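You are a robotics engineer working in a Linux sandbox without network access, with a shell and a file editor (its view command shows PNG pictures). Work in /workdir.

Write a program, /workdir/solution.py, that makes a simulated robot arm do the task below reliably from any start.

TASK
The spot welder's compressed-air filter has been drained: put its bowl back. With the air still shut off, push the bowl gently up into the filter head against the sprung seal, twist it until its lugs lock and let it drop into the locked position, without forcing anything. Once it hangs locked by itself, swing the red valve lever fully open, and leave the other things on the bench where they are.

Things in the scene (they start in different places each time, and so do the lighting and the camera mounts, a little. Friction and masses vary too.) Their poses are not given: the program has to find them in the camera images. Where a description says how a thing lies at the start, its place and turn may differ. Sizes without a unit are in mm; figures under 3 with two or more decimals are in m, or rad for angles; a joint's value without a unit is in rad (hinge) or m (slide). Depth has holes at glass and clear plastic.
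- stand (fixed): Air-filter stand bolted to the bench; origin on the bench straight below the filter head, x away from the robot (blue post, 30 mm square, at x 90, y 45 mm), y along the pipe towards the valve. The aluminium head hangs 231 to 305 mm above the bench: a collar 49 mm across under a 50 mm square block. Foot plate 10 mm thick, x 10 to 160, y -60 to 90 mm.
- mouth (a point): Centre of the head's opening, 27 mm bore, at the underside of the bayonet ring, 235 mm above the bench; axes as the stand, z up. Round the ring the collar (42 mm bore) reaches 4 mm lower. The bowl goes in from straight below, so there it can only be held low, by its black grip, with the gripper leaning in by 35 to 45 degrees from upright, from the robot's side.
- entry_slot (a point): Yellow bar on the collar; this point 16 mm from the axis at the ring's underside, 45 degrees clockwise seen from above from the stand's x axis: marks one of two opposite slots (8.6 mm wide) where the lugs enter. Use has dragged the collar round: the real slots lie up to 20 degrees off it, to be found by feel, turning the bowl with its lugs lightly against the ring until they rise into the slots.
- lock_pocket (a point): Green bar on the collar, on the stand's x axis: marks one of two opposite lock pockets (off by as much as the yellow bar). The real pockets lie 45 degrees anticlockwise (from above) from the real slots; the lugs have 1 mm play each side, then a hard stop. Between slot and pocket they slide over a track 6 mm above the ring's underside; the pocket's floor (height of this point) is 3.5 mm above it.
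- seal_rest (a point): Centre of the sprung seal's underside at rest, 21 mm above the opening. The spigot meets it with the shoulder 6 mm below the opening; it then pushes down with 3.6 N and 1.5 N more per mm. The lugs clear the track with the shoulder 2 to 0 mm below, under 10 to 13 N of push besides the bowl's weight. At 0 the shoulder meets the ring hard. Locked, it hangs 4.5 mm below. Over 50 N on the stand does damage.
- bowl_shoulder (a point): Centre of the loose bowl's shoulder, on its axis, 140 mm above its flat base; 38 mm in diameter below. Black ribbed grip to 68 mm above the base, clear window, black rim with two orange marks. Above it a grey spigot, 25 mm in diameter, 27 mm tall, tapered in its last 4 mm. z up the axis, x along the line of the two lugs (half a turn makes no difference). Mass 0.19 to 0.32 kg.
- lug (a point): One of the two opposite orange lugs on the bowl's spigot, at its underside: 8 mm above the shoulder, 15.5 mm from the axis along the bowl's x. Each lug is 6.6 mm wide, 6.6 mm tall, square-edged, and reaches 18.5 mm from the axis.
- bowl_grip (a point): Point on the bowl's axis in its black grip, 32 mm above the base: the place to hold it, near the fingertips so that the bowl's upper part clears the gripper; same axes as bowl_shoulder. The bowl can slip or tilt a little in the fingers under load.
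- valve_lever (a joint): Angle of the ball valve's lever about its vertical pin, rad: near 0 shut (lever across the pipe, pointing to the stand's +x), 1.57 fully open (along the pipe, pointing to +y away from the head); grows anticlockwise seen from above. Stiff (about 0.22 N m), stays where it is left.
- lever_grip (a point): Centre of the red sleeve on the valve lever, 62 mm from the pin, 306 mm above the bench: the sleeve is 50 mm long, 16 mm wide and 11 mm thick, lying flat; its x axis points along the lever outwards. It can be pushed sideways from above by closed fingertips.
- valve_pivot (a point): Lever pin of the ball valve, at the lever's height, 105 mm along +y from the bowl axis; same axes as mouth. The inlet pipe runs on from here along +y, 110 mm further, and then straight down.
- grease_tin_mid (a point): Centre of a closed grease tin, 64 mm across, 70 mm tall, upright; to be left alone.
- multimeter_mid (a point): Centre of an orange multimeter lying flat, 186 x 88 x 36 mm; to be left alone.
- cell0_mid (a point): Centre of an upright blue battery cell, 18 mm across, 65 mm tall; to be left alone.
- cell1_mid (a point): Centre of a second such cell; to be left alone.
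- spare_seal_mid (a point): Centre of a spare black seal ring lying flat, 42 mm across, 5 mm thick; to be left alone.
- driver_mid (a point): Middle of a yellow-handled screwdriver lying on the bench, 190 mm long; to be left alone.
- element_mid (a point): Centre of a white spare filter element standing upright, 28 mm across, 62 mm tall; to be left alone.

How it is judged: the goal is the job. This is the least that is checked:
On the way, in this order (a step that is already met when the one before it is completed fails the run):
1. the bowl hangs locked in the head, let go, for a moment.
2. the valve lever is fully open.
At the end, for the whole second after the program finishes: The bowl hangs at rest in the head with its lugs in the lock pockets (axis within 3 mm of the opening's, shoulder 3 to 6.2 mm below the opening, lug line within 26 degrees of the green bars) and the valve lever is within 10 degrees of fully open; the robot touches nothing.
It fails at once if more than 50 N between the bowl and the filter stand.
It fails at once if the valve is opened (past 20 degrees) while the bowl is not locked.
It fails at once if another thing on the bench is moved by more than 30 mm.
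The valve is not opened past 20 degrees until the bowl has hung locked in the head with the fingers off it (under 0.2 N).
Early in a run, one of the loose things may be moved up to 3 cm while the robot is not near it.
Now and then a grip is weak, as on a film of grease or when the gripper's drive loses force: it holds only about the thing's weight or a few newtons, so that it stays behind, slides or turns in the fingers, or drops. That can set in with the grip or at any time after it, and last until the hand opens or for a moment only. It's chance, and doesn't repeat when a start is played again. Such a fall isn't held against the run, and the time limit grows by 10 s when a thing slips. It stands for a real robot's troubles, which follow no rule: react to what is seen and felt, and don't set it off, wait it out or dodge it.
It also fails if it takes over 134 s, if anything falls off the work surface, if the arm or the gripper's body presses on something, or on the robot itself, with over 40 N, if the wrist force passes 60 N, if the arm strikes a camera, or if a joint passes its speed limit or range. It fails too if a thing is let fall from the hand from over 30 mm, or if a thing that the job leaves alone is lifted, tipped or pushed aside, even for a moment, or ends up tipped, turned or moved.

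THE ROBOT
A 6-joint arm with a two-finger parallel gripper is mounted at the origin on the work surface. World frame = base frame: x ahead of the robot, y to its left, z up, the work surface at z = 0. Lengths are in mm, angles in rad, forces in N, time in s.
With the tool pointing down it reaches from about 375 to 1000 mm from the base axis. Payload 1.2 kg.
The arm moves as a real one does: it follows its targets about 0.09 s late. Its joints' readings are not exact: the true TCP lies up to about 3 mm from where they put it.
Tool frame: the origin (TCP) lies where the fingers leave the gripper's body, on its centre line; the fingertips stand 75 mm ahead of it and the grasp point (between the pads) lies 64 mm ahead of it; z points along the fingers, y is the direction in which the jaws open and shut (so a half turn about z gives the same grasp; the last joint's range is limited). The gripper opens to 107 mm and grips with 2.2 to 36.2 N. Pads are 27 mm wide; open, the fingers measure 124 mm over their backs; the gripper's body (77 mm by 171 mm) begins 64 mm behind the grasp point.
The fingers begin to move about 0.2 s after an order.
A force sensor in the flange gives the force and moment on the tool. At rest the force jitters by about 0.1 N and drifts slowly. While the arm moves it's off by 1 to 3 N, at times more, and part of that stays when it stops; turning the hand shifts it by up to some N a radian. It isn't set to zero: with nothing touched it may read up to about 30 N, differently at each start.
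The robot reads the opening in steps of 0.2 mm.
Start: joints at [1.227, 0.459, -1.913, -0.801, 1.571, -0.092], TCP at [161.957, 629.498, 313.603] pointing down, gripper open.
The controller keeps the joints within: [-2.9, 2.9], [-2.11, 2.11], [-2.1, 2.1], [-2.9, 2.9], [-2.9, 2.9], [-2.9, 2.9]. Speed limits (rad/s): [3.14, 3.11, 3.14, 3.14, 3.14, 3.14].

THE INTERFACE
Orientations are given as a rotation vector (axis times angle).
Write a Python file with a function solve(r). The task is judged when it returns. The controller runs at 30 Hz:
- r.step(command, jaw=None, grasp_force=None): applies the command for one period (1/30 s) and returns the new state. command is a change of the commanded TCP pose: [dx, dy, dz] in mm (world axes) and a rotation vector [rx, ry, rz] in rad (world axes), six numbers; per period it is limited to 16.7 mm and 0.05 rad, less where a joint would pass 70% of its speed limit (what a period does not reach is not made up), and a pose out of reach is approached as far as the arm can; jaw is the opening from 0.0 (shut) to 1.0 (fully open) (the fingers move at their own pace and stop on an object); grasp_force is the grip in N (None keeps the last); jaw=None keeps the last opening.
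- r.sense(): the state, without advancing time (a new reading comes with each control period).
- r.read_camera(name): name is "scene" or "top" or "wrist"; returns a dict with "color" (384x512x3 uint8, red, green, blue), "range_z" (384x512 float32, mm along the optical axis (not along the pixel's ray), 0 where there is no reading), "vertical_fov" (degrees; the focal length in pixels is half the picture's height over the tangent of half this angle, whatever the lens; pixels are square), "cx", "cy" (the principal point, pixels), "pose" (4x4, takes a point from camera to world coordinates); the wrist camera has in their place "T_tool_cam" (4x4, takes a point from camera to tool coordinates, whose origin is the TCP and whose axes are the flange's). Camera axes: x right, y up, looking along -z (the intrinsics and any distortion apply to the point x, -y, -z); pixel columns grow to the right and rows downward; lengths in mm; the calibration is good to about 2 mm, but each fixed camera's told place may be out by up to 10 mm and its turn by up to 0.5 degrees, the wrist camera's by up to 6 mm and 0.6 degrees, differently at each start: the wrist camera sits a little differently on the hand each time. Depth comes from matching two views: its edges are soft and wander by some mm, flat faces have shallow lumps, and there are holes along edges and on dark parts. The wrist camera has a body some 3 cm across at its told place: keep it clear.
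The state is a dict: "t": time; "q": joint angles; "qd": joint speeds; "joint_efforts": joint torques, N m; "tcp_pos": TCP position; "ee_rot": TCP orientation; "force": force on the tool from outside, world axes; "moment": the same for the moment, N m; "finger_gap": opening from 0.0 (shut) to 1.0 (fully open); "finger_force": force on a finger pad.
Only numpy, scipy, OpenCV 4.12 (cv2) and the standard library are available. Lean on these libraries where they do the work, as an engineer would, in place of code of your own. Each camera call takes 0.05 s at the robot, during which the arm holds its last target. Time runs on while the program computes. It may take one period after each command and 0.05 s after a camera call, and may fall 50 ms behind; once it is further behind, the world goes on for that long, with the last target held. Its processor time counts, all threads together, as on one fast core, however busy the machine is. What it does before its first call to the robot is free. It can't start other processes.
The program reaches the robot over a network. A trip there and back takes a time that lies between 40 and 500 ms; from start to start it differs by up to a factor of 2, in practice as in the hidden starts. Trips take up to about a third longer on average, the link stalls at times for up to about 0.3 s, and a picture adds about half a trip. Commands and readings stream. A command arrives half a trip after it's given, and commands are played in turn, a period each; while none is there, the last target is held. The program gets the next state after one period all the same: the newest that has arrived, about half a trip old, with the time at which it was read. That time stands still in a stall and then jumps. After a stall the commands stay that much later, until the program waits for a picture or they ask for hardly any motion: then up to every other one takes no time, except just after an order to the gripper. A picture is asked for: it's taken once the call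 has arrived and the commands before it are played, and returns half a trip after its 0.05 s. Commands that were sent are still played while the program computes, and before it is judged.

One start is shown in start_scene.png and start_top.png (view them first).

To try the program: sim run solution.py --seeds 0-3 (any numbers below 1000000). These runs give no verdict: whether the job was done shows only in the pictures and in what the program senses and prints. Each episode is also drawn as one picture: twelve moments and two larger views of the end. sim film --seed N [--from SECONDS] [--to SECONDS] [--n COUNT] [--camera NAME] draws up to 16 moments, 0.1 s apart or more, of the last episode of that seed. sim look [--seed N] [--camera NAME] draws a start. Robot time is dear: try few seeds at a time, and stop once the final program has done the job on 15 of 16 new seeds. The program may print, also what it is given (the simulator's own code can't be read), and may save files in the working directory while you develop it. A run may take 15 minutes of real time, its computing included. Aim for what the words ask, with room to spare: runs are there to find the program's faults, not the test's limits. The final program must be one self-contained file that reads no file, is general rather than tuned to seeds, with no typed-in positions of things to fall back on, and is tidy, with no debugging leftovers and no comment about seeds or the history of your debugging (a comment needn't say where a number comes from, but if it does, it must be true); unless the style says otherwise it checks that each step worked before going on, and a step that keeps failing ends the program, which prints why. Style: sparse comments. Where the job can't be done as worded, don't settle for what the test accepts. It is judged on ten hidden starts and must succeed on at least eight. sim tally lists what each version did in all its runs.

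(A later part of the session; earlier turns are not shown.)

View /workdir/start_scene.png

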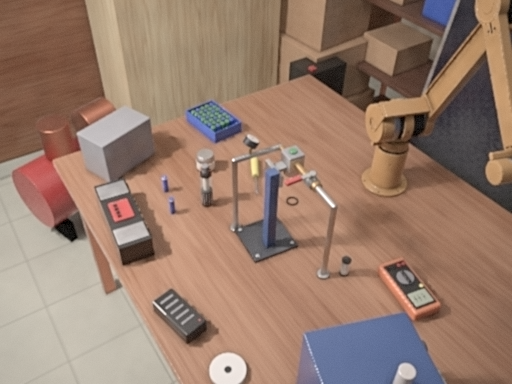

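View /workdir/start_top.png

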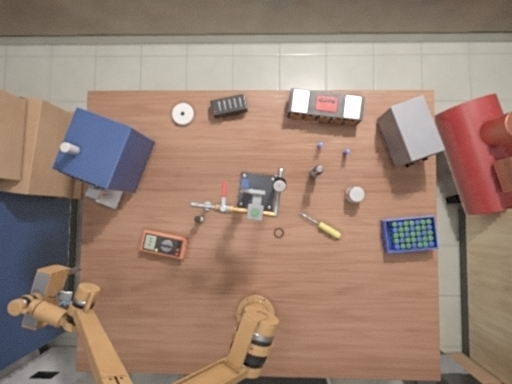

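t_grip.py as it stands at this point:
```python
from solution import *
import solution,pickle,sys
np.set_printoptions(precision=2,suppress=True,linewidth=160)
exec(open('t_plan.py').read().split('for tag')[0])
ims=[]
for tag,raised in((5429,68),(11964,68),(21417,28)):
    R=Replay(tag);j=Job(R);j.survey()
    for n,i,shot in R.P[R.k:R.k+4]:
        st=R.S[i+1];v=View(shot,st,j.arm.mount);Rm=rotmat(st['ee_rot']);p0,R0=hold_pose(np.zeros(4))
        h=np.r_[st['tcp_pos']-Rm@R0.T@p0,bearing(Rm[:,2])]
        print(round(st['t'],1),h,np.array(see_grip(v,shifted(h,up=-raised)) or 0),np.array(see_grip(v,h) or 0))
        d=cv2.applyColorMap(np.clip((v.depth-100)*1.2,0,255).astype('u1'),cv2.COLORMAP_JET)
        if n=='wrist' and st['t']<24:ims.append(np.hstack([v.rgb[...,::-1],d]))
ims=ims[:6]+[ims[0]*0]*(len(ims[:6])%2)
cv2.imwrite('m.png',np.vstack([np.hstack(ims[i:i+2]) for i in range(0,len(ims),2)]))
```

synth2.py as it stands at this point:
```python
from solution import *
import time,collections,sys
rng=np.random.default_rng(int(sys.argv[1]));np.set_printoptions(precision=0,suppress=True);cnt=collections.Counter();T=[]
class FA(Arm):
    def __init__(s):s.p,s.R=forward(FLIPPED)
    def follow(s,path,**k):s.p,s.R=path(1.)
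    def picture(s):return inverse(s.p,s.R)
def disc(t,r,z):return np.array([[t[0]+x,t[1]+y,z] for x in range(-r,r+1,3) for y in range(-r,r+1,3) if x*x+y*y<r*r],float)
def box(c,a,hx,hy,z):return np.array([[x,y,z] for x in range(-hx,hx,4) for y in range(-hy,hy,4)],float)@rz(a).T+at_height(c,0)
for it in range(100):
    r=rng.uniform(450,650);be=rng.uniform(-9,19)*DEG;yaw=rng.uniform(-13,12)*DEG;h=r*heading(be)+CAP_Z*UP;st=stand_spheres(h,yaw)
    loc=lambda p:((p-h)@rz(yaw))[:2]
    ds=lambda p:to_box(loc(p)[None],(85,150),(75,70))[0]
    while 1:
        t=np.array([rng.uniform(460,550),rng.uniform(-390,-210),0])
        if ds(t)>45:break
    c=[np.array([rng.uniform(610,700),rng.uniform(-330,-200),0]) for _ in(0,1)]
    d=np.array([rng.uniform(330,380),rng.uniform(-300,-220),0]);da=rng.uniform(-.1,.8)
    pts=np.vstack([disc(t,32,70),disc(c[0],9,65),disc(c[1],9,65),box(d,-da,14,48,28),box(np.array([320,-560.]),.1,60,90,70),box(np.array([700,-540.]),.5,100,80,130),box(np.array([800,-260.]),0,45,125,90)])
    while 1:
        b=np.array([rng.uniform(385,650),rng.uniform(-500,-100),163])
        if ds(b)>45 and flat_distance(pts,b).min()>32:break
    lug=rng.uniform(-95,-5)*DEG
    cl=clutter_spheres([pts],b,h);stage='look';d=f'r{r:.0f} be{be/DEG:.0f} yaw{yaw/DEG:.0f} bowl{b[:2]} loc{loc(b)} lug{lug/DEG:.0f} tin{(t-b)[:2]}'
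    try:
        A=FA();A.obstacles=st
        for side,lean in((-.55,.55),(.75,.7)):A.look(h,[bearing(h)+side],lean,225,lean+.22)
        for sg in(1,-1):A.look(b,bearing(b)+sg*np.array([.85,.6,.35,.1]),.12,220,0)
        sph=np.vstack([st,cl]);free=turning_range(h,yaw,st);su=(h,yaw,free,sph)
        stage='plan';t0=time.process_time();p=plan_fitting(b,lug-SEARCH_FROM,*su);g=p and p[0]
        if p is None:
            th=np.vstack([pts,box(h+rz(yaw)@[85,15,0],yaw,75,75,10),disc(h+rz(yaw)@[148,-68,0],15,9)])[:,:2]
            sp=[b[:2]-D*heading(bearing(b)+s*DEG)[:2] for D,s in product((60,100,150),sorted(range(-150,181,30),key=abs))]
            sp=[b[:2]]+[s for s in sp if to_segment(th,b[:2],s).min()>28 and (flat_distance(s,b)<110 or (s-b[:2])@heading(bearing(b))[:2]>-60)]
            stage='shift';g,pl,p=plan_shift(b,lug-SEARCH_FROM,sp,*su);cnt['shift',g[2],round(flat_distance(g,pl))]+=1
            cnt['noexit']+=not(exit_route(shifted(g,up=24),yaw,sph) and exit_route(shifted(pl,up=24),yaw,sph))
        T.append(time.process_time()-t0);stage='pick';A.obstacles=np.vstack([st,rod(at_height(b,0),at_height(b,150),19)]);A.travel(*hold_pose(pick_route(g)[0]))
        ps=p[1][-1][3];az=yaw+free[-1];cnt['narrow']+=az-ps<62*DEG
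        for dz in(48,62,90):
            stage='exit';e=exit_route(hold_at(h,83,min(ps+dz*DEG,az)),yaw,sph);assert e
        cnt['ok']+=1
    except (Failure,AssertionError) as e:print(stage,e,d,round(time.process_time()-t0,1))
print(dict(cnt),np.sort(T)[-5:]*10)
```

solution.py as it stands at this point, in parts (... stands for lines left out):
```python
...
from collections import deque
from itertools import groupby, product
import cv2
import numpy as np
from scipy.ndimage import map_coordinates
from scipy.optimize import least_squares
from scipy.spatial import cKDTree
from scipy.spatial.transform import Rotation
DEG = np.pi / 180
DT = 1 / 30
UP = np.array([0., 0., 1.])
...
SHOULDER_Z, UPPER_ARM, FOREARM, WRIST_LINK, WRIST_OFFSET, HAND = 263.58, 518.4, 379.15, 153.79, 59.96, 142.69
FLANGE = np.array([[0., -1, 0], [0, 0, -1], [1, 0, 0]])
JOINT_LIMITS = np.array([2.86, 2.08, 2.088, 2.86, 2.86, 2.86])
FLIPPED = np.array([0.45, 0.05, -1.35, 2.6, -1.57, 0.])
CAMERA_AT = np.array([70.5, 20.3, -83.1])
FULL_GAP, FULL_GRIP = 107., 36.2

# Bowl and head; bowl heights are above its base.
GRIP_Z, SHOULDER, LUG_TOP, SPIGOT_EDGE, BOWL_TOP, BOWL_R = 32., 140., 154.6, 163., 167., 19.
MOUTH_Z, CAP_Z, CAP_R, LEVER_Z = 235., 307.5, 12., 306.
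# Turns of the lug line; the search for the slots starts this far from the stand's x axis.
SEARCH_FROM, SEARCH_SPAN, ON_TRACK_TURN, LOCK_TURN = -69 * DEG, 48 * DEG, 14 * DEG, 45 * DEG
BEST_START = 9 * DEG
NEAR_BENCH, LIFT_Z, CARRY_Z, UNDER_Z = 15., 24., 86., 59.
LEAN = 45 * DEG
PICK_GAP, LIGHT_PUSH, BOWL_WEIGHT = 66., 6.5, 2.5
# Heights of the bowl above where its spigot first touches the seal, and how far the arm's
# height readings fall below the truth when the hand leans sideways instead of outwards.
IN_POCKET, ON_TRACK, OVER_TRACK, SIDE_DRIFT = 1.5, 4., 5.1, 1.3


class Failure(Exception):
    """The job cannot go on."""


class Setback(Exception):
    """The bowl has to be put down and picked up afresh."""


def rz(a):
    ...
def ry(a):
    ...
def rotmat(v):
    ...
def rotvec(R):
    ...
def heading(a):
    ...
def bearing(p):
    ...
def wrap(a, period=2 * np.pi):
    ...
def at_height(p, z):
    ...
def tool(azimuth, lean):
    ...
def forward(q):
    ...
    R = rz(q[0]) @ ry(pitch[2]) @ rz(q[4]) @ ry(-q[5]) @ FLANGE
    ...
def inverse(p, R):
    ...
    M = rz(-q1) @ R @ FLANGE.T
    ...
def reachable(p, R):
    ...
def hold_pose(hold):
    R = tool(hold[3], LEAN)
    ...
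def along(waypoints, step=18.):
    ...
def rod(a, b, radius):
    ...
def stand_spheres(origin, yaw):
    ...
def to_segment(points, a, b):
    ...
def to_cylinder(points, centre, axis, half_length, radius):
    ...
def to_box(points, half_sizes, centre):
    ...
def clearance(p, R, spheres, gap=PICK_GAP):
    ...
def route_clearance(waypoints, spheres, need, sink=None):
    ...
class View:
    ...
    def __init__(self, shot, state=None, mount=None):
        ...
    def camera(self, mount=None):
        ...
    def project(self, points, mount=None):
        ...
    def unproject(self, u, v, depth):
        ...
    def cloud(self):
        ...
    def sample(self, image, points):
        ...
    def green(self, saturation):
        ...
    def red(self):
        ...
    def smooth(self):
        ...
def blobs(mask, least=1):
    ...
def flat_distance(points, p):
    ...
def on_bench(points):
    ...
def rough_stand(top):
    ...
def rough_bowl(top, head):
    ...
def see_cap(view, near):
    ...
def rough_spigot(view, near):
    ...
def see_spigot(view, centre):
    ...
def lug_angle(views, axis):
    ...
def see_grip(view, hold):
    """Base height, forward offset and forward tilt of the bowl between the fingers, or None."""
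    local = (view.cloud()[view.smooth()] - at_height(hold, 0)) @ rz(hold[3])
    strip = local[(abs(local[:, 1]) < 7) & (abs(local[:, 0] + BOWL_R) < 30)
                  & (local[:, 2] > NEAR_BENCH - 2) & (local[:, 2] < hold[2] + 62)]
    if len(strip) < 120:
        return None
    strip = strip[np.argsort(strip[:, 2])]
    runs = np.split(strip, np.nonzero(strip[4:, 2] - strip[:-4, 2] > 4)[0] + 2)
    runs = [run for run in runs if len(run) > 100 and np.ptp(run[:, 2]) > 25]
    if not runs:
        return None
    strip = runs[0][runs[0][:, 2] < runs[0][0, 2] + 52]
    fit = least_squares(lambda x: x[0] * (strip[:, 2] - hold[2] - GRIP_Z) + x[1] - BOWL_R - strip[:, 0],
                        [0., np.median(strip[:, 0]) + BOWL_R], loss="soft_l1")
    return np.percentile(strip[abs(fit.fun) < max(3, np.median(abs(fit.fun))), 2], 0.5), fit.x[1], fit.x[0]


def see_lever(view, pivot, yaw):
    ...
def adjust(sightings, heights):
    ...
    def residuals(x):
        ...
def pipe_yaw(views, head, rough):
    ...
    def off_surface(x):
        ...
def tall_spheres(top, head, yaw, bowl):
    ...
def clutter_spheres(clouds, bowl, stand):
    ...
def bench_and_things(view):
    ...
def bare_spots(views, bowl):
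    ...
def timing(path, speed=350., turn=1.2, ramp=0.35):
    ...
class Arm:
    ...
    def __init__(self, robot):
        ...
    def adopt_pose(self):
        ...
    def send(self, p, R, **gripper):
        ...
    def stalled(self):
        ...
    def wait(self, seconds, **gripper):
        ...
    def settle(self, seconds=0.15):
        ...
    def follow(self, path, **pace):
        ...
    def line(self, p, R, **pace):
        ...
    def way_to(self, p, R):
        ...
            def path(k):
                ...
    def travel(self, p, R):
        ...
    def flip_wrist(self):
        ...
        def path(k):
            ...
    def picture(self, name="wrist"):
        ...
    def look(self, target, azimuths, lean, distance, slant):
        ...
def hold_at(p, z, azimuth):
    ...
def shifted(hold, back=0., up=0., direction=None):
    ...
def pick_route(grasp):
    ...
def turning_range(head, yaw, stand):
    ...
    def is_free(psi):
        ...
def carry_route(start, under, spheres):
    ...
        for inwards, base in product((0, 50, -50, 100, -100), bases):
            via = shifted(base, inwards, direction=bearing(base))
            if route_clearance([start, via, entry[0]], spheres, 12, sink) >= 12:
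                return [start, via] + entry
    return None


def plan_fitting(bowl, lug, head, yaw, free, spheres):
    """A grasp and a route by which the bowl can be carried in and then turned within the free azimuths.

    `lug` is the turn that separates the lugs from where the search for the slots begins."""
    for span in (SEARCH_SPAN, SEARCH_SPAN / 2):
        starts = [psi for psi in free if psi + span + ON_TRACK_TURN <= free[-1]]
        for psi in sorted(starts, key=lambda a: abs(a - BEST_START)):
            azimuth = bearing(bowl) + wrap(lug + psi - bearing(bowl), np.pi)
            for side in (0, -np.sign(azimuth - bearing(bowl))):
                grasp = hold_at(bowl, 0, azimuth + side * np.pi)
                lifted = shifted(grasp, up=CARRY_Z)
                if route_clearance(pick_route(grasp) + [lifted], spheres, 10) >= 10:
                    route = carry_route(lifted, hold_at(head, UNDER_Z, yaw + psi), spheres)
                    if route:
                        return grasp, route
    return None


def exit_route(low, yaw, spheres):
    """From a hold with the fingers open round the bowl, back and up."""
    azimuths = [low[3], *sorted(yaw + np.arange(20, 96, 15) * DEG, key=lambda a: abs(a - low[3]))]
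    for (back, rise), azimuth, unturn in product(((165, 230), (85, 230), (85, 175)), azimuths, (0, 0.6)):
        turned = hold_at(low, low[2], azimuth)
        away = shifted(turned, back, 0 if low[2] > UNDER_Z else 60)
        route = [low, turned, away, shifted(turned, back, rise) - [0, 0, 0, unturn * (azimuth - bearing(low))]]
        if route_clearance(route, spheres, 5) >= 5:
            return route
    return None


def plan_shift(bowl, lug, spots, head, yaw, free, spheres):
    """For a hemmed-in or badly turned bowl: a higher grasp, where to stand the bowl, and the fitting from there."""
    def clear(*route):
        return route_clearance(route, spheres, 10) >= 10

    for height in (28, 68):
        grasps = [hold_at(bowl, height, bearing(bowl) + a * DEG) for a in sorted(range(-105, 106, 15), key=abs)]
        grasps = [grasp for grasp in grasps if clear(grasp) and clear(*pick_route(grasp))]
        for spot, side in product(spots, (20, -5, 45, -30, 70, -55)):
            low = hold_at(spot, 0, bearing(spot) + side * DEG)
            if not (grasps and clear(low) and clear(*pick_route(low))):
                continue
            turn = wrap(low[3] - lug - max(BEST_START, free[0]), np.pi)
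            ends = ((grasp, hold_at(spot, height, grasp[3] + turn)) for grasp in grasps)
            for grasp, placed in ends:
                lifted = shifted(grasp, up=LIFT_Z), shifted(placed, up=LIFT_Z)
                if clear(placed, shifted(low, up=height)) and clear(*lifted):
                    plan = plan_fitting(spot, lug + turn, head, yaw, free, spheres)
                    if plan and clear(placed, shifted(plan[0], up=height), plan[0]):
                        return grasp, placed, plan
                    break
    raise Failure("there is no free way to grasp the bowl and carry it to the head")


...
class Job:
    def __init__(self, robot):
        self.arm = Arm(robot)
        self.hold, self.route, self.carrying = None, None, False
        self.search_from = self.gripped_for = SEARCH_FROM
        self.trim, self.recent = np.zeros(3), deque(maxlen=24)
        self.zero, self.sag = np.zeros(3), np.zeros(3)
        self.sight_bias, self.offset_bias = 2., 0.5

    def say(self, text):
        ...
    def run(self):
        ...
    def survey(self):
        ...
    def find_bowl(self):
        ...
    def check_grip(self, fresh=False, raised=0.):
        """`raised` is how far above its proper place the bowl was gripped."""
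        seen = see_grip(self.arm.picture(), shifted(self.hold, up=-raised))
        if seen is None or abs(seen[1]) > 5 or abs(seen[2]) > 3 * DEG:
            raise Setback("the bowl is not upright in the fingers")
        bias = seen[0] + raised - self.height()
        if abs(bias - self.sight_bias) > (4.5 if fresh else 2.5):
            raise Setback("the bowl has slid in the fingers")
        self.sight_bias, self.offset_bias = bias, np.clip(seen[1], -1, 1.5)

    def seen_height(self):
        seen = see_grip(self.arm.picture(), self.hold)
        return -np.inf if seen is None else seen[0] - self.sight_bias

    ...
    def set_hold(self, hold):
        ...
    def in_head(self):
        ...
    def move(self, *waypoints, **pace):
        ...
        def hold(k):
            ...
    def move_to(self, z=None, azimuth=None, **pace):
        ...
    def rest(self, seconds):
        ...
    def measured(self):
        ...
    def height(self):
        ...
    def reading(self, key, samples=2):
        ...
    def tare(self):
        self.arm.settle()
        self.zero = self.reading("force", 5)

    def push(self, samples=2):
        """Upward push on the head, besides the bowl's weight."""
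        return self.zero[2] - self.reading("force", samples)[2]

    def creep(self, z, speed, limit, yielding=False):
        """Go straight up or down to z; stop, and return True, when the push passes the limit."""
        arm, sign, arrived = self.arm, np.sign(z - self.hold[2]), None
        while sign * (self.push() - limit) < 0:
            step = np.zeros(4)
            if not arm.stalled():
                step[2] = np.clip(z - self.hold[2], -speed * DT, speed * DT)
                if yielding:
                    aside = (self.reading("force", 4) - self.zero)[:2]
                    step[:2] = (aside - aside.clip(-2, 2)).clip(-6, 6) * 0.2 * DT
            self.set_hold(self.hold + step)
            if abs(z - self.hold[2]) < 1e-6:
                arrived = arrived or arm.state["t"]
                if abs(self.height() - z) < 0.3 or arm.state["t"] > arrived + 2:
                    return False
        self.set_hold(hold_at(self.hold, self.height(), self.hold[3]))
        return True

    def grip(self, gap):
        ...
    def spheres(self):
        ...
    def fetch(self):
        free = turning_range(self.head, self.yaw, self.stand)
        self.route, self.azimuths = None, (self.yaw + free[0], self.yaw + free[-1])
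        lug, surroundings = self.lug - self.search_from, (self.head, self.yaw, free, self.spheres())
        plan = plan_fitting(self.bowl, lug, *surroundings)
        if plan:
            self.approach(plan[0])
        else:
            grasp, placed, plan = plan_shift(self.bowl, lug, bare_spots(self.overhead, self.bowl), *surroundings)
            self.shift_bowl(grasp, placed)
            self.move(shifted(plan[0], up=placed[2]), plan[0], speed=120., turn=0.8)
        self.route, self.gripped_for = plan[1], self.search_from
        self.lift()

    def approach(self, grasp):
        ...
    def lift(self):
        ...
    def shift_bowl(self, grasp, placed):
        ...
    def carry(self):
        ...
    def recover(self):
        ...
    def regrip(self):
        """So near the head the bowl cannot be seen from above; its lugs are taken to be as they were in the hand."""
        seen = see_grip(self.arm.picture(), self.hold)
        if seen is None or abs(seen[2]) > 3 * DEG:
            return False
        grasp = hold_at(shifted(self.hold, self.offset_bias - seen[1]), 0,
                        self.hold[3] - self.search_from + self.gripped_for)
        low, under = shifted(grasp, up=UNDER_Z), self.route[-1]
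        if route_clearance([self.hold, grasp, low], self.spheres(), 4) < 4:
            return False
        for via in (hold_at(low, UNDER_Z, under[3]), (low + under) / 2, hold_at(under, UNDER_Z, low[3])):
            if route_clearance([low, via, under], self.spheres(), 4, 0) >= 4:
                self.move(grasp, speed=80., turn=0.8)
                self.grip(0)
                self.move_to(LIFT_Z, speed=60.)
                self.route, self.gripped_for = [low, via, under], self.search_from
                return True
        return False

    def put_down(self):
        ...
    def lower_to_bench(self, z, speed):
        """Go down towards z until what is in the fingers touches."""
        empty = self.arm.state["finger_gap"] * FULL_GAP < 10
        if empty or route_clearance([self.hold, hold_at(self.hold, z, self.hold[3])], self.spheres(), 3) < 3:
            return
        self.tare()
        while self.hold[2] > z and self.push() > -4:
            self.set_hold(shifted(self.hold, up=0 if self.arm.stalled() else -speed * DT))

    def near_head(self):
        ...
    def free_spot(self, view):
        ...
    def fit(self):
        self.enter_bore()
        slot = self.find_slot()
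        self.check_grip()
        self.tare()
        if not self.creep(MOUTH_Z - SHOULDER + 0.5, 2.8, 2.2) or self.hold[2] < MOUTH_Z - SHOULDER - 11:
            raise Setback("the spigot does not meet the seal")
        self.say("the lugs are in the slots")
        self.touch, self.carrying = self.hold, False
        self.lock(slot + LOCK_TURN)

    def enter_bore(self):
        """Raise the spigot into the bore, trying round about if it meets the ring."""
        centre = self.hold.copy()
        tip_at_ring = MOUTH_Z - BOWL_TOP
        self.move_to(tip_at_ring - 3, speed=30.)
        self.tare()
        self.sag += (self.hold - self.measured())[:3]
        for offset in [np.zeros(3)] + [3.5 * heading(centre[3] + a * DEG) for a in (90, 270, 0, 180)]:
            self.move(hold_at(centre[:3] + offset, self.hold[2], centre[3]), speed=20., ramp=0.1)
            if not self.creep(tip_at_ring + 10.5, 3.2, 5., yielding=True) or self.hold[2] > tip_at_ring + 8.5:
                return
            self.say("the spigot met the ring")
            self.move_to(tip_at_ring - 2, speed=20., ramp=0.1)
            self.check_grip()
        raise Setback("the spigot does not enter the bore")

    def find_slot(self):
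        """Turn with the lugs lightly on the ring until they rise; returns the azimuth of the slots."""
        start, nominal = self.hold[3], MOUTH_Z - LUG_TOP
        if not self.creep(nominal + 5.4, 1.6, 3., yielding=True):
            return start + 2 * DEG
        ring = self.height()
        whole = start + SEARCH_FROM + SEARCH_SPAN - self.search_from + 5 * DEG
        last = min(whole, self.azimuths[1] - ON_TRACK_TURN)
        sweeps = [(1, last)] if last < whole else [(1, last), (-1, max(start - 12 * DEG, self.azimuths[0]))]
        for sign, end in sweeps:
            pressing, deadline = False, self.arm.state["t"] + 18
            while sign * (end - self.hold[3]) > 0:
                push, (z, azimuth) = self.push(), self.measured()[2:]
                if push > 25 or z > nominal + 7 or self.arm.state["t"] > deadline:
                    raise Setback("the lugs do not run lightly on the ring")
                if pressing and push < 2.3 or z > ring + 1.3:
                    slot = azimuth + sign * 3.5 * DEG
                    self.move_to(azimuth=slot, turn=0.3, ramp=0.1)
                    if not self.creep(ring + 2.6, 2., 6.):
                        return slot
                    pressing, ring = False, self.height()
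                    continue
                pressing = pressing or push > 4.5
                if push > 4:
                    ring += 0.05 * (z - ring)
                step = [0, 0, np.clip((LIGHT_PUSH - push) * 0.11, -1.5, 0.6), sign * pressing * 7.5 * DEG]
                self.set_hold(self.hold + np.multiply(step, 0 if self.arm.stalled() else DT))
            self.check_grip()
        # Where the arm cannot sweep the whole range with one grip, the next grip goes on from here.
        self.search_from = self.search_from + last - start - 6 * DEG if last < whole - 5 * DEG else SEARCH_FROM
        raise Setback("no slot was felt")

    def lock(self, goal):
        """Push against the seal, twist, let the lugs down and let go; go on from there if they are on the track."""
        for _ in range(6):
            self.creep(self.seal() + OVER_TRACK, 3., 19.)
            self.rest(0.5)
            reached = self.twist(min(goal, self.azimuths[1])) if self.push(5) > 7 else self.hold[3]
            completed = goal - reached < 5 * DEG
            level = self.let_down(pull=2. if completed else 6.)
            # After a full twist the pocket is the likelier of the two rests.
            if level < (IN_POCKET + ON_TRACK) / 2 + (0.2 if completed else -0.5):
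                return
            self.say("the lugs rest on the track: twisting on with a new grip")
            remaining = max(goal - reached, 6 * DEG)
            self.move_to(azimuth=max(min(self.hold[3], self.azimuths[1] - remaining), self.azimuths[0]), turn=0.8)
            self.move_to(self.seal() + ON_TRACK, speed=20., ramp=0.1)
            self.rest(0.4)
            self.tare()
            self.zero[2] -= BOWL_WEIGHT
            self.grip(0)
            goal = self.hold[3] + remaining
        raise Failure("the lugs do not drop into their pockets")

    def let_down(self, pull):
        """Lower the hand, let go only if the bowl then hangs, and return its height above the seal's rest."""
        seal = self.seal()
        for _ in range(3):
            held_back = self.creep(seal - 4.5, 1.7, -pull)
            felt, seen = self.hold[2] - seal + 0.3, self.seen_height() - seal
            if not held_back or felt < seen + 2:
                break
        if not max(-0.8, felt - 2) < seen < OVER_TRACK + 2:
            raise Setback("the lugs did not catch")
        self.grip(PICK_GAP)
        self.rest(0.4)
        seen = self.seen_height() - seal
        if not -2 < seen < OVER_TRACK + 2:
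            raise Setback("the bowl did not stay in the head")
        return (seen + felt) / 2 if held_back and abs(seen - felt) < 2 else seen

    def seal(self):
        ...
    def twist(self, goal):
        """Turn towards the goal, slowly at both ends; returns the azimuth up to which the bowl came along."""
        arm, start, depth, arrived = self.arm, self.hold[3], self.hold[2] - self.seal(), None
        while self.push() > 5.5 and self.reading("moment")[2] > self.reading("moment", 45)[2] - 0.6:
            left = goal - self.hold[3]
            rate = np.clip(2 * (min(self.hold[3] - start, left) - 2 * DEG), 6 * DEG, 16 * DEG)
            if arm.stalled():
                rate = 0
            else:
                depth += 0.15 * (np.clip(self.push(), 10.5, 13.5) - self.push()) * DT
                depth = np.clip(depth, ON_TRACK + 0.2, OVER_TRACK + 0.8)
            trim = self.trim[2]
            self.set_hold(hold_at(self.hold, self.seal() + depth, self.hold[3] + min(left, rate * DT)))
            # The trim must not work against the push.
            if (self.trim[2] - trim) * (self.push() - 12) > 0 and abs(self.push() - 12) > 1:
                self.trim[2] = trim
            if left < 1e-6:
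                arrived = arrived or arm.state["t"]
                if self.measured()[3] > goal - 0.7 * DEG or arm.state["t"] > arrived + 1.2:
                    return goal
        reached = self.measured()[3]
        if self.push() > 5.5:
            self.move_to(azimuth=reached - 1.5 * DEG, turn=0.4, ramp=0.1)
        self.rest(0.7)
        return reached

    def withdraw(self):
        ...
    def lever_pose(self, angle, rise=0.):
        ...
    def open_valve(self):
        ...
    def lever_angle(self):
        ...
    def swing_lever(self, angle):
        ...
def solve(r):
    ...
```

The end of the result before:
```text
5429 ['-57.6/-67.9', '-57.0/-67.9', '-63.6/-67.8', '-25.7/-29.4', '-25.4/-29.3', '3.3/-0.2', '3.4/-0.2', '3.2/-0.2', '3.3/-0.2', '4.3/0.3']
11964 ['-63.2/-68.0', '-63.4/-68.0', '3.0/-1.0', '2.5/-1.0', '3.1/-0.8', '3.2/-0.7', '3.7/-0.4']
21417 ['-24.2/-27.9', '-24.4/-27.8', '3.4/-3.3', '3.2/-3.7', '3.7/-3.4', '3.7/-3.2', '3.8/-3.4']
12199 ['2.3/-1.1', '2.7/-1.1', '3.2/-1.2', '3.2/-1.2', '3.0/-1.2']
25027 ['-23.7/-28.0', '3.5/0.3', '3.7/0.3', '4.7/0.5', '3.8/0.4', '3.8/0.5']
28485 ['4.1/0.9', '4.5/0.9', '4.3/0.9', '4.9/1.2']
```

```bash
cd /workdir && python3 - <<'E'
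import pickle,cv2,numpy as np
o=[]
for tag in(21417,12199,28485):
    S,C,P=pickle.load(open(f'd/log_{tag}.pkl','rb'));s=P[-3][2];d=s['range_z']
    print(d[d>0].min());o.append(np.vstack([s['color'][100:,130:380,::-1],cv2.applyColorMap(np.clip((d-100)*2,0,255).astype('u1'),cv2.COLORMAP_JET)[100:,130:380]]))
cv2.imwrite('m.png',cv2.resize(np.hstack(o),None,fx=1.6,fy=1.6))
E
```

View /workdir/m.png

```text
50.000202
50.278748
52.154675
```

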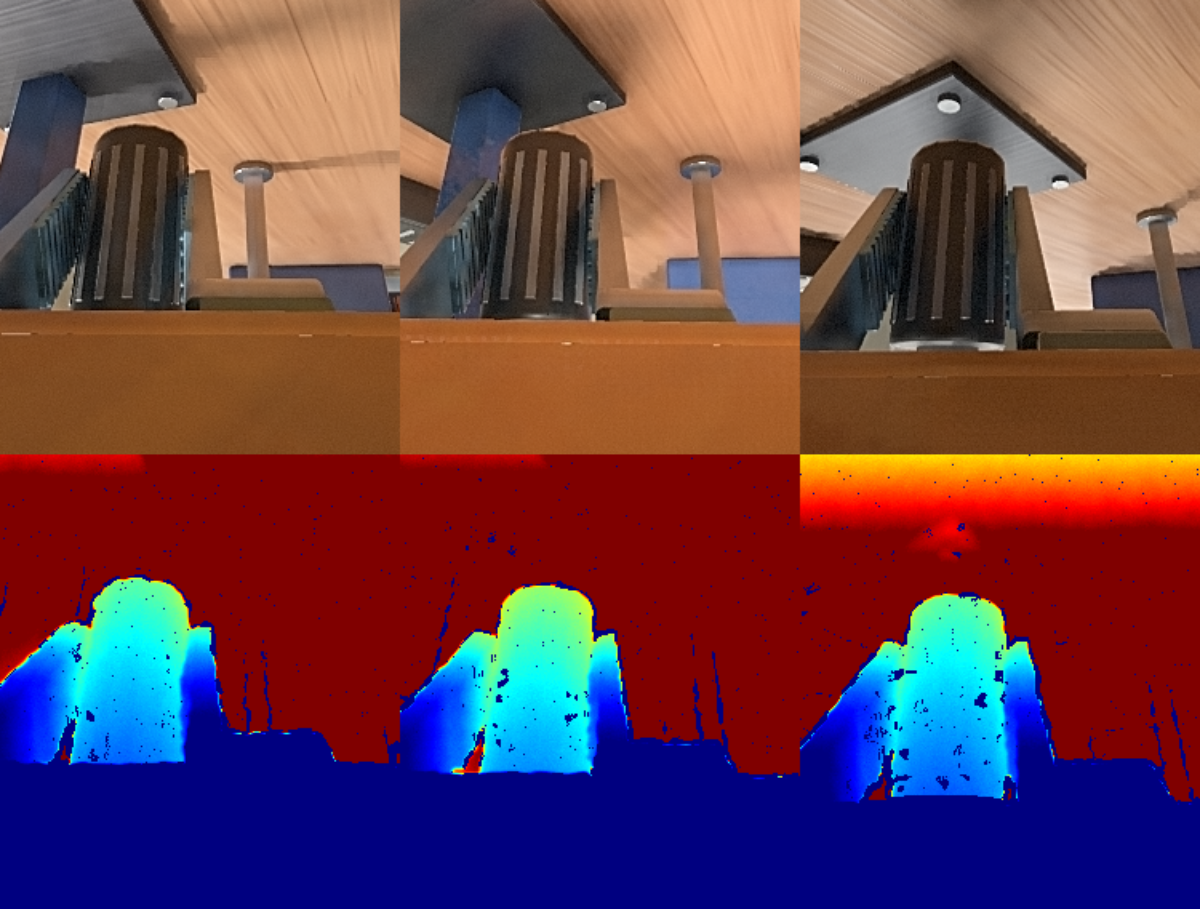

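```bash
cd /workdir && python3 - <<'E'
s=open('solution.py').read()
def rep(a,b):
    global s
    assert s.count(a)==1,a
    s=s.replace(a,b)
rep("GRIP_Z, SHOULDER, LUG_TOP, SPIGOT_EDGE, BOWL_TOP, BOWL_R = 32., 140.,","GRIP_Z, GRIP_TOP, SHOULDER, LUG_TOP, SPIGOT_EDGE, BOWL_TOP, BOWL_R = 32., 68., 140.,")
rep("(abs(local[:, 0] + BOWL_R) < 30)","(abs(local[:, 0] + BOWL_R - 8) < 22)")
rep('''    return np.percentile(strip[abs(fit.fun) < max(3, np.median(abs(fit.fun))), 2], 0.5), fit.x[1], fit.x[0]
''','''    base = np.percentile(strip[abs(fit.fun) < max(3, np.median(abs(fit.fun))), 2], 0.5)
    # The base may be hidden by things on the bench; the grip's top edge shows only if the bowl sits low in the hand.
    top = np.percentile(runs[0][:, 2], 99.5)
    return (top - GRIP_TOP + SOFT_EDGE if top < hold[2] + 52 else base), fit.x[1], fit.x[0]
''')
rep("BEST_START = 9 * DEG\n","BEST_START = 9 * DEG\n# The bowl's base is seen about this much too high in the depth picture.\nSOFT_EDGE = 3.\n")
rep("self.sight_bias, self.offset_bias = 2., 0.5","self.sight_bias, self.offset_bias = SOFT_EDGE, 0.5")
rep("see_grip(self.arm.picture(), shifted(self.hold, up=-raised))","see_grip(self.arm.picture(), self.hold)")
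rep('''        if abs(bias - self.sight_bias) > (4.5 if fresh else 2.5):
            raise Setback("the bowl has slid in the fingers")
        self.sight_bias, self.offset_bias = bias, np.clip(seen[1], -1, 1.5)
''','''        if (bias < SOFT_EDGE - 4.5) if fresh else (abs(bias - self.sight_bias) > 2.5):
            raise Setback("the bowl has slid in the fingers")
        self.sight_bias = min(bias, SOFT_EDGE + 1.5) if fresh else bias
        self.offset_bias = np.clip(seen[1], -1, 1.5)
''')
rep('''    def creep(self, z, speed, limit, yielding=False):
''','''    def give_way(self):
        """This period's sideways step to relieve the side load, and with it the friction, in the bore."""
        aside = (self.reading("force", 4) - self.zero)[:2]
        return (aside - aside.clip(-1.2, 1.2)).clip(-6, 6) * (0 if self.arm.stalled() else 0.22 * DT)

    def creep(self, z, speed, limit):
''')
rep('''            step = np.zeros(4)
            if not arm.stalled():
                step[2] = np.clip(z - self.hold[2], -speed * DT, speed * DT)
                if yielding:
                    aside = (self.reading("force", 4) - self.zero)[:2]
                    step[:2] = (aside - aside.clip(-2, 2)).clip(-6, 6) * 0.2 * DT
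            self.set_hold(self.hold + step)
''','''            rise = 0 if arm.stalled() else np.clip(z - self.hold[2], -speed * DT, speed * DT)
            self.set_hold(self.hold + [*self.give_way(), rise, 0])
''')
rep("3.2, 5., yielding=True)","3.2, 5.)")
rep("1.6, 3., yielding=True)","1.6, 3.)")
rep('''                step = [0, 0, np.clip((LIGHT_PUSH - push) * 0.11, -1.5, 0.6), sign * pressing * 7.5 * DEG]
                self.set_hold(self.hold + np.multiply(step, 0 if self.arm.stalled() else DT))
''','''                rates = np.array([np.clip((LIGHT_PUSH - push) * 0.11, -1.5, 0.6), sign * pressing * 7.5 * DEG])
                self.set_hold(self.hold + np.r_[self.give_way(), rates * (0 if self.arm.stalled() else DT)])
''')
rep('''            self.set_hold(hold_at(self.hold, self.seal() + depth, self.hold[3] + min(left, rate * DT)))
''','''            self.set_hold(hold_at(self.hold[:2] + self.give_way(), self.seal() + depth,
                                  self.hold[3] + min(left, rate * DT)))
''')
rep('''        self.tare()
        if not self.creep(MOUTH_Z - SHOULDER + 0.5, 2.8, 2.2) or self.hold[2] < MOUTH_Z - SHOULDER - 11:
''','''        self.arm.settle()
        friction = max(self.push(5), 0.8)
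        if not self.creep(MOUTH_Z - SHOULDER + 0.5, 2.8, friction + 2.2) or self.hold[2] < MOUTH_Z - SHOULDER - 11:
''')
rep('''        for _ in range(6):
            self.creep(self.seal() + OVER_TRACK, 3., 19.)
''','''        for attempt in range(6):
            self.creep(self.seal() + OVER_TRACK, 3., 20.)
''')
rep('''            completed = goal - reached < 5 * DEG
            level = self.let_down(pull=2. if completed else 6.)
''','''            completed, barely = goal - reached < 5 * DEG, goal - reached > LOCK_TURN / 2
            if barely and attempt == 0 and abs(self.seen_height() - self.height()) < 1.5:
                self.say("the twist was held up: pushing a little further")
                self.touch = shifted(self.touch, up=0.7)
                continue
            level = self.let_down(pull=2. if completed else 6., lowest=ON_TRACK - 2 if barely else IN_POCKET - 2.3)
''')
rep("def let_down(self, pull):","def let_down(self, pull, lowest):")
rep("if not max(-0.8, felt - 2) < seen","if not max(lowest, felt - 2) < seen")
open('solution.py','w').write(s)
E
python3 t_grip.py | head -20; (cat solution.py devwrap.py devstop.py; echo STOP=130) > dev.py; sim run dev.py --seeds 225,101,106 2>&1 | grep -v '^ *File\|\^\^'
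```

```text
  13.3 s  head at [527.8  53.2], turned 2 deg; bowl at [ 517.9 -286.6], lugs at -43 deg
19.8 [ 517.88 -286.6    92.07   -0.51] [34.45  1.23 -0.01] [27.18  0.29 -0.01]
20.7 [ 517.91 -286.62   92.09   -0.51] [35.06  1.22 -0.01] [27.05  0.62 -0.01]
22.6 [ 482.02 -313.8    91.76   -0.07] [28.16  1.22 -0.01] [26.83  0.84 -0.01]
30.6 [ 556.   -314.59  221.93    0.27] 0 0
  13.3 s  head at [502.7 -36.9], turned 8 deg; bowl at [ 513.1 -338.8], lugs at -67 deg
19.4 [ 513.23 -338.97   92.21   -0.58] [28.99  0.96 -0.01] [27.17  0.04 -0.01]
21.1 [ 463.27 -305.9    92.24   -1.01] [28.84  0.94 -0.01] [27.08  0.02 -0.01]
29.2 [ 463.16 -305.96   24.14   -0.22] 0 [27.14  0.05 -0.01]
32.1 [465.22 -86.54  58.99   0.31] 0 [61.51  0.08 -0.  ]
  13.8 s  head at [543.8 -89.7], turned -7 deg; bowl at [ 613.  -256.6], lugs at 84 deg
20.4 [ 613.05 -256.44   51.73   -0.13] [27.49  0.45 -0.01] [26.81  0.19 -0.01]
22.1 [ 636.16 -201.14   51.7     0.22] [27.26  0.44 -0.01] [26.9   0.25 -0.01]
29.4 [ 636.23 -201.21   23.89    0.15] [26.97  0.91 -0.01] [27.33  0.62 -0.01]
32.3 [ 498.4  -131.82   58.73    0.14] [61.62  1.01 -0.02] [61.92  0.65 -0.01]
seed 225: ran (70.89 s, 0.48 s of it while the program computed)
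  peaks (forces smoothed over 0.04 s; joint_speed as a share of its limit): {'wrist_N': 18.67, 'joint_speed': 0.54}
  printed:
      13.5 s  head at [528.6  56.3], turned -7 deg; bowl at [ 559.8 -326.8], lugs at -52 deg
       27.1-31.6 creep [78.5  3.2  5. ] {} -> False hold [528.55  56.96  78.5    0.76] push 2.1 bias 4.0
       31.6-32.6 creep [85.8  1.6  3. ] {} -> True hold [528.55  57.12  79.26   0.76] push 3.4 bias 4.0
       35.0-36.5 creep [81.88  2.    6.  ] {} -> False hold [528.15  57.71  81.88   1.05] push 1.5 bias 4.0
       31.6-36.5 find_slot [] {} -> 1.045004632774738 hold [528.15  57.71  81.88   1.05] push 1.5 bias 4.0
       38.0-40.6 creep [95.5  2.8  3. ] {} -> True hold [528.15  57.71  87.4    1.05] push 4.2 bias 4.6
      40.6 s  the lugs are in the slots
       40.6-43.0 creep [92.5  3.  20. ] {} -> False hold [528.15  57.9   92.5    1.05] push 15.1 bias 4.6
       43.5-48.0 twist [1.81] {} -> 1.8060975610485492 hold [526.34  58.22  92.18   1.81] push 11.9 bias 4.6
       48.0-51.2 creep [82.66  1.7  -2.  ] {} -> True hold [526.32  58.22  88.49   1.81] push -3.5 bias 4.6
       51.2-51.9 seen_height [] {} -> 88.11397685277458 hold [526.32  58.22  88.49   1.81] push -5.9 bias 4.6
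       53.3-54.1 seen_height [] {} -> 88.76544455752189 hold [526.32  58.22  88.49   1.81] push -3.5 bias 4.6
       48.0-54.1 let_down [] {'pull': 2.0, 'lowest': -0.7999999999999998} -> 1.620074068770522 hold [526.32  58.22  88.49   1.81] push -3.5 bias 4.6
      54.1 s  the bowl hangs locked
      69.0 s  valve lever at 93 deg
      69.0 s  done: the bowl is locked and the valve is open
    log 28485 t 69.325
seed 101: ran (79.58 s, 0.51 s of it while the program computed)
  peaks (forces smoothed over 0.04 s; joint_speed as a share of its limit): {'wrist_N': 15.87, 'joint_speed': 0.56}
  printed:
      13.4 s  head at [527.8  53.3], turned 2 deg; bowl at [ 518.  -286.5], lugs at -43 deg
      13.4 s  moving the bowl by 60 mm and -24 deg to get a free grasp
       36.0-40.6 creep [78.5  3.2  5. ] {} -> False hold [527.76  53.28  78.5    0.13] push 0.2 bias 3.0
       40.6-43.1 creep [85.8  1.6  3. ] {} -> True hold [527.76  53.28  81.34   0.13] push 3.6 bias 3.0
       44.8-46.5 creep [84.06  2.    6.  ] {} -> False hold [527.76  53.28  84.06   0.32] push -0.1 bias 3.0
       40.6-46.5 find_slot [] {} -> 0.318283371957476 hold [527.76  53.28  84.06   0.32] push -0.1 bias 3.0
       47.9-50.5 creep [95.5  2.8  3. ] {} -> True hold [527.76  53.28  89.63   0.32] push 3.3 bias 3.1
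      50.5 s  the lugs are in the slots
       50.5-52.6 creep [94.73  3.   20.  ] {} -> False hold [527.76  53.28  94.73   0.32] push 11.4 bias 3.1
       53.1-57.8 twist [1.1] {} -> 1.1036815353549243 hold [527.81  53.79  93.95   1.1 ] push 12.5 bias 3.1
       57.8-61.1 creep [84.31  1.7  -2.  ] {} -> True hold [528.36  54.16  89.8    1.1 ] push -2.1 bias 3.1
       61.1-62.0 seen_height [] {} -> 89.4299993435517 hold [528.36  54.16  89.8    1.1 ] push -6.0 bias 3.1
       63.2-64.1 seen_height [] {} -> 89.67480459450222 hold [528.36  54.16  89.8    1.1 ] push -2.8 bias 3.1
       57.8-64.1 let_down [] {'pull': 2.0, 'lowest': -0.7999999999999998} -> 1.0705529473370503 hold [528.36  54.16  89.8    1.1 ] push -2.8 bias 3.1
      64.1 s  the bowl hangs locked
      77.6 s  valve lever at 91 deg
      77.6 s  done: the bowl is locked and the valve is open
    log 5429 t 77.975
seed 106: ran (70.74 s, 0.29 s of it while the program computed)
  peaks (forces smoothed over 0.04 s; joint_speed as a share of its limit): {'wrist_N': 17.52, 'joint_speed': 0.56}
  printed:
      13.9 s  head at [505.3 -24.6], turned -1 deg; bowl at [ 631.  -272.2], lugs at -61 deg
       26.3-31.0 creep [78.5  3.2  5. ] {} -> False hold [505.33 -24.63  78.5    0.15] push -0.1 bias 3.0
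       31.0-33.1 creep [85.8  1.6  3. ] {} -> True hold [505.33 -24.63  80.72   0.15] push 3.7 bias 3.0
       34.5-36.2 creep [83.5  2.   6. ] {} -> False hold [505.33 -24.63  83.5    0.31] push -0.1 bias 3.0
       31.0-36.2 find_slot [] {} -> 0.3149744845577165 hold [505.33 -24.63  83.5    0.31] push -0.1 bias 3.0
       37.7-40.2 creep [95.5  2.8  3. ] {} -> True hold [505.33 -24.64  88.96   0.31] push 3.7 bias 2.9
      40.2 s  the lugs are in the slots
       40.2-42.7 creep [94.06  3.   20.  ] {} -> False hold [505.33 -24.64  94.06   0.31] push 10.9 bias 2.9
       43.2-47.8 twist [1.1] {} -> 1.1003726479551648 hold [505.31 -24.65  93.37   1.1 ] push 12.5 bias 2.9
       47.8-50.8 creep [83.74  1.7  -2.  ] {} -> True hold [505.24 -24.65  89.24   1.1 ] push -2.5 bias 2.9
       50.8-51.7 seen_height [] {} -> 89.258595085292 hold [505.24 -24.65  89.24   1.1 ] push -9.5 bias 2.9
       53.1-54.0 seen_height [] {} -> 89.4768794054124 hold [505.24 -24.65  89.24   1.1 ] push -3.3 bias 2.9
       47.8-54.0 let_down [] {'pull': 2.0, 'lowest': -0.7999999999999998} -> 1.2705501591209525 hold [505.24 -24.65  89.24   1.1 ] push -3.3 bias 2.9
      54.0 s  the bowl hangs locked
      68.8 s  valve lever at 92 deg
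      68.8 s  done: the bowl is locked and the valve is open
    log 99055 t 69.0833
seed 101 drawn, picture: /workdir/pics/film_69_101.png
seed 106 drawn, picture: /workdir/pics/film_69_106.png
seed 225 drawn, picture: /workdir/pics/film_69_225.png
3 run
```

```bash
cd /workdir && python3 - <<'E'
s=open('solution.py').read()
def rep(a,b):
    global s
    assert s.count(a)==1,a
    s=s.replace(a,b)
a=s.index('def plan_fitting');b=s.index('def exit_route')
s=s[:a]+'''def start_azimuths(free):
    """Azimuths to enter the head with, best first: those that leave room for the whole search, or else the most."""
    latest = free[-1] - SEARCH_SPAN - ON_TRACK_TURN
    return sorted((psi for psi in free if psi <= max(latest, free[0] + 21 * DEG)),
                  key=lambda psi: abs(psi - min(9 * DEG, latest)))


def plan_fitting(bowl, lug, head, yaw, starts, spheres):
    """A grasp and a route by which the bowl can be carried in, or None.

    `lug` is the turn that separates the lugs from where the search for the slots begins."""
    for psi in starts:
        azimuth = bearing(bowl) + wrap(lug + psi - bearing(bowl), np.pi)
        for side in (0, -np.sign(azimuth - bearing(bowl))):
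            grasp = hold_at(bowl, 0, azimuth + side * np.pi)
            lifted = shifted(grasp, up=CARRY_Z)
            if route_clearance(pick_route(grasp) + [lifted], spheres, 10) >= 10:
                route = carry_route(lifted, hold_at(head, UNDER_Z, yaw + psi), spheres)
                if route:
                    return grasp, route
    return None


'''+s[b:]
rep("BEST_START = 9 * DEG\n","")
rep("def plan_shift(bowl, lug, spots, head, yaw, free, spheres)","def plan_shift(bowl, lug, spots, head, yaw, starts, spheres)")
rep("lug - max(BEST_START, free[0])","lug - starts[0]")
rep("plan_fitting(spot, lug + turn, head, yaw, free, spheres)","plan_fitting(spot, lug + turn, head, yaw, starts, spheres)")
rep("(self.head, self.yaw, free, self.spheres())","(self.head, self.yaw, start_azimuths(free), self.spheres())")
rep('''            ends = ((grasp, hold_at(spot, height, grasp[3] + turn)) for grasp in grasps)
            for grasp, placed in ends:
''','''            for grasp in grasps:
                placed = hold_at(spot, height, grasp[3] + turn)
''')
rep('''# The bowl's base is seen about this much too high in the depth picture.
SOFT_EDGE = 3.
''','')
rep('''

class Failure''','''# The bowl's base is seen about this much too high in the depth picture.
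SOFT_EDGE = 3.


class Failure''')
open('solution.py','w').write(s)
E
sed -i 's/su=(h,yaw,free,sph)/su=(h,yaw,start_azimuths(free),sph)/' synth2.py; awk 'length>120' solution.py; sed -n 24,42p solution.py
for i in 1 2 3 4; do OMP_NUM_THREADS=1 python3 synth2.py $i > sy$i.txt 2>&1 & done; wait; cat sy?.txt
```

```text
FLIPPED = np.array([0.45, 0.05, -1.35, 2.6, -1.57, 0.])
CAMERA_AT = np.array([70.5, 20.3, -83.1])
FULL_GAP, FULL_GRIP = 107., 36.2

# Bowl and head; bowl heights are above its base.
GRIP_Z, GRIP_TOP, SHOULDER, LUG_TOP, SPIGOT_EDGE, BOWL_TOP, BOWL_R = 32., 68., 140., 154.6, 163., 167., 19.
MOUTH_Z, CAP_Z, CAP_R, LEVER_Z = 235., 307.5, 12., 306.
# Turns of the lug line; the search for the slots starts this far from the stand's x axis.
SEARCH_FROM, SEARCH_SPAN, ON_TRACK_TURN, LOCK_TURN = -69 * DEG, 48 * DEG, 14 * DEG, 45 * DEG
NEAR_BENCH, LIFT_Z, CARRY_Z, UNDER_Z = 15., 24., 86., 59.
LEAN = 45 * DEG
PICK_GAP, LIGHT_PUSH, BOWL_WEIGHT = 66., 6.5, 2.5
# Heights of the bowl above where its spigot first touches the seal, and how far the arm's
# height readings fall below the truth when the hand leans sideways instead of outwards.
IN_POCKET, ON_TRACK, OVER_TRACK, SIDE_DRIFT = 1.5, 4., 5.1, 1.3
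# The bowl's base is seen about this much too high in the depth picture.
SOFT_EDGE = 3.


shift there is no free way to grasp the bowl and carry it to the head r518 be18 yaw-10 bowl[ 559. -441.] loc[ 175. -581.] lug-75 tin[-36.  88.] 6.1
{'narrow': np.int64(4), 'ok': 99, ('shift', np.float64(28.0), 60): 27, 'noexit': 1, ('shift', np.float64(28.0), 0): 16, ('shift', np.float64(68.0), 60): 4, ('shift', np.float64(28.0), 100): 3} [25. 25. 26. 45. 55.]
{('shift', np.float64(28.0), 0): 16, 'noexit': 0, 'narrow': np.int64(6), 'ok': 100, ('shift', np.float64(68.0), 60): 7, ('shift', np.float64(28.0), 60): 17, ('shift', np.float64(28.0), 100): 1} [29. 33. 34. 35. 40.]
shift there is no free way to grasp the bowl and carry it to the head r513 be12 yaw-12 bowl[ 450. -465.] loc[  66. -572.] lug-49 tin[12. 88.] 5.3
{('shift', np.float64(28.0), 0): 29, 'noexit': 0, 'narrow': np.int64(5), 'ok': 99, ('shift', np.float64(28.0), 60): 15, ('shift', np.float64(68.0), 150): 1, ('shift', np.float64(68.0), 60): 2, ('shift', np.float64(28.0), 100): 1, ('shift', np.float64(68.0), 100): 1} [30. 32. 33. 37. 44.]
pick no free way to the next pose r604 be-1 yaw-13 bowl[ 623. -155.] loc[  50. -133.] lug-95 tin[-126. -137.] 0.2
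{('shift', np.float64(28.0), 0): 17, 'noexit': 0, 'narrow': np.int64(7), 'ok': 99, ('shift', np.float64(28.0), 60): 17, ('shift', np.float64(28.0), 100): 3, ('shift', np.float64(68.0), 60): 3} [27. 30. 30. 34. 37.]
```

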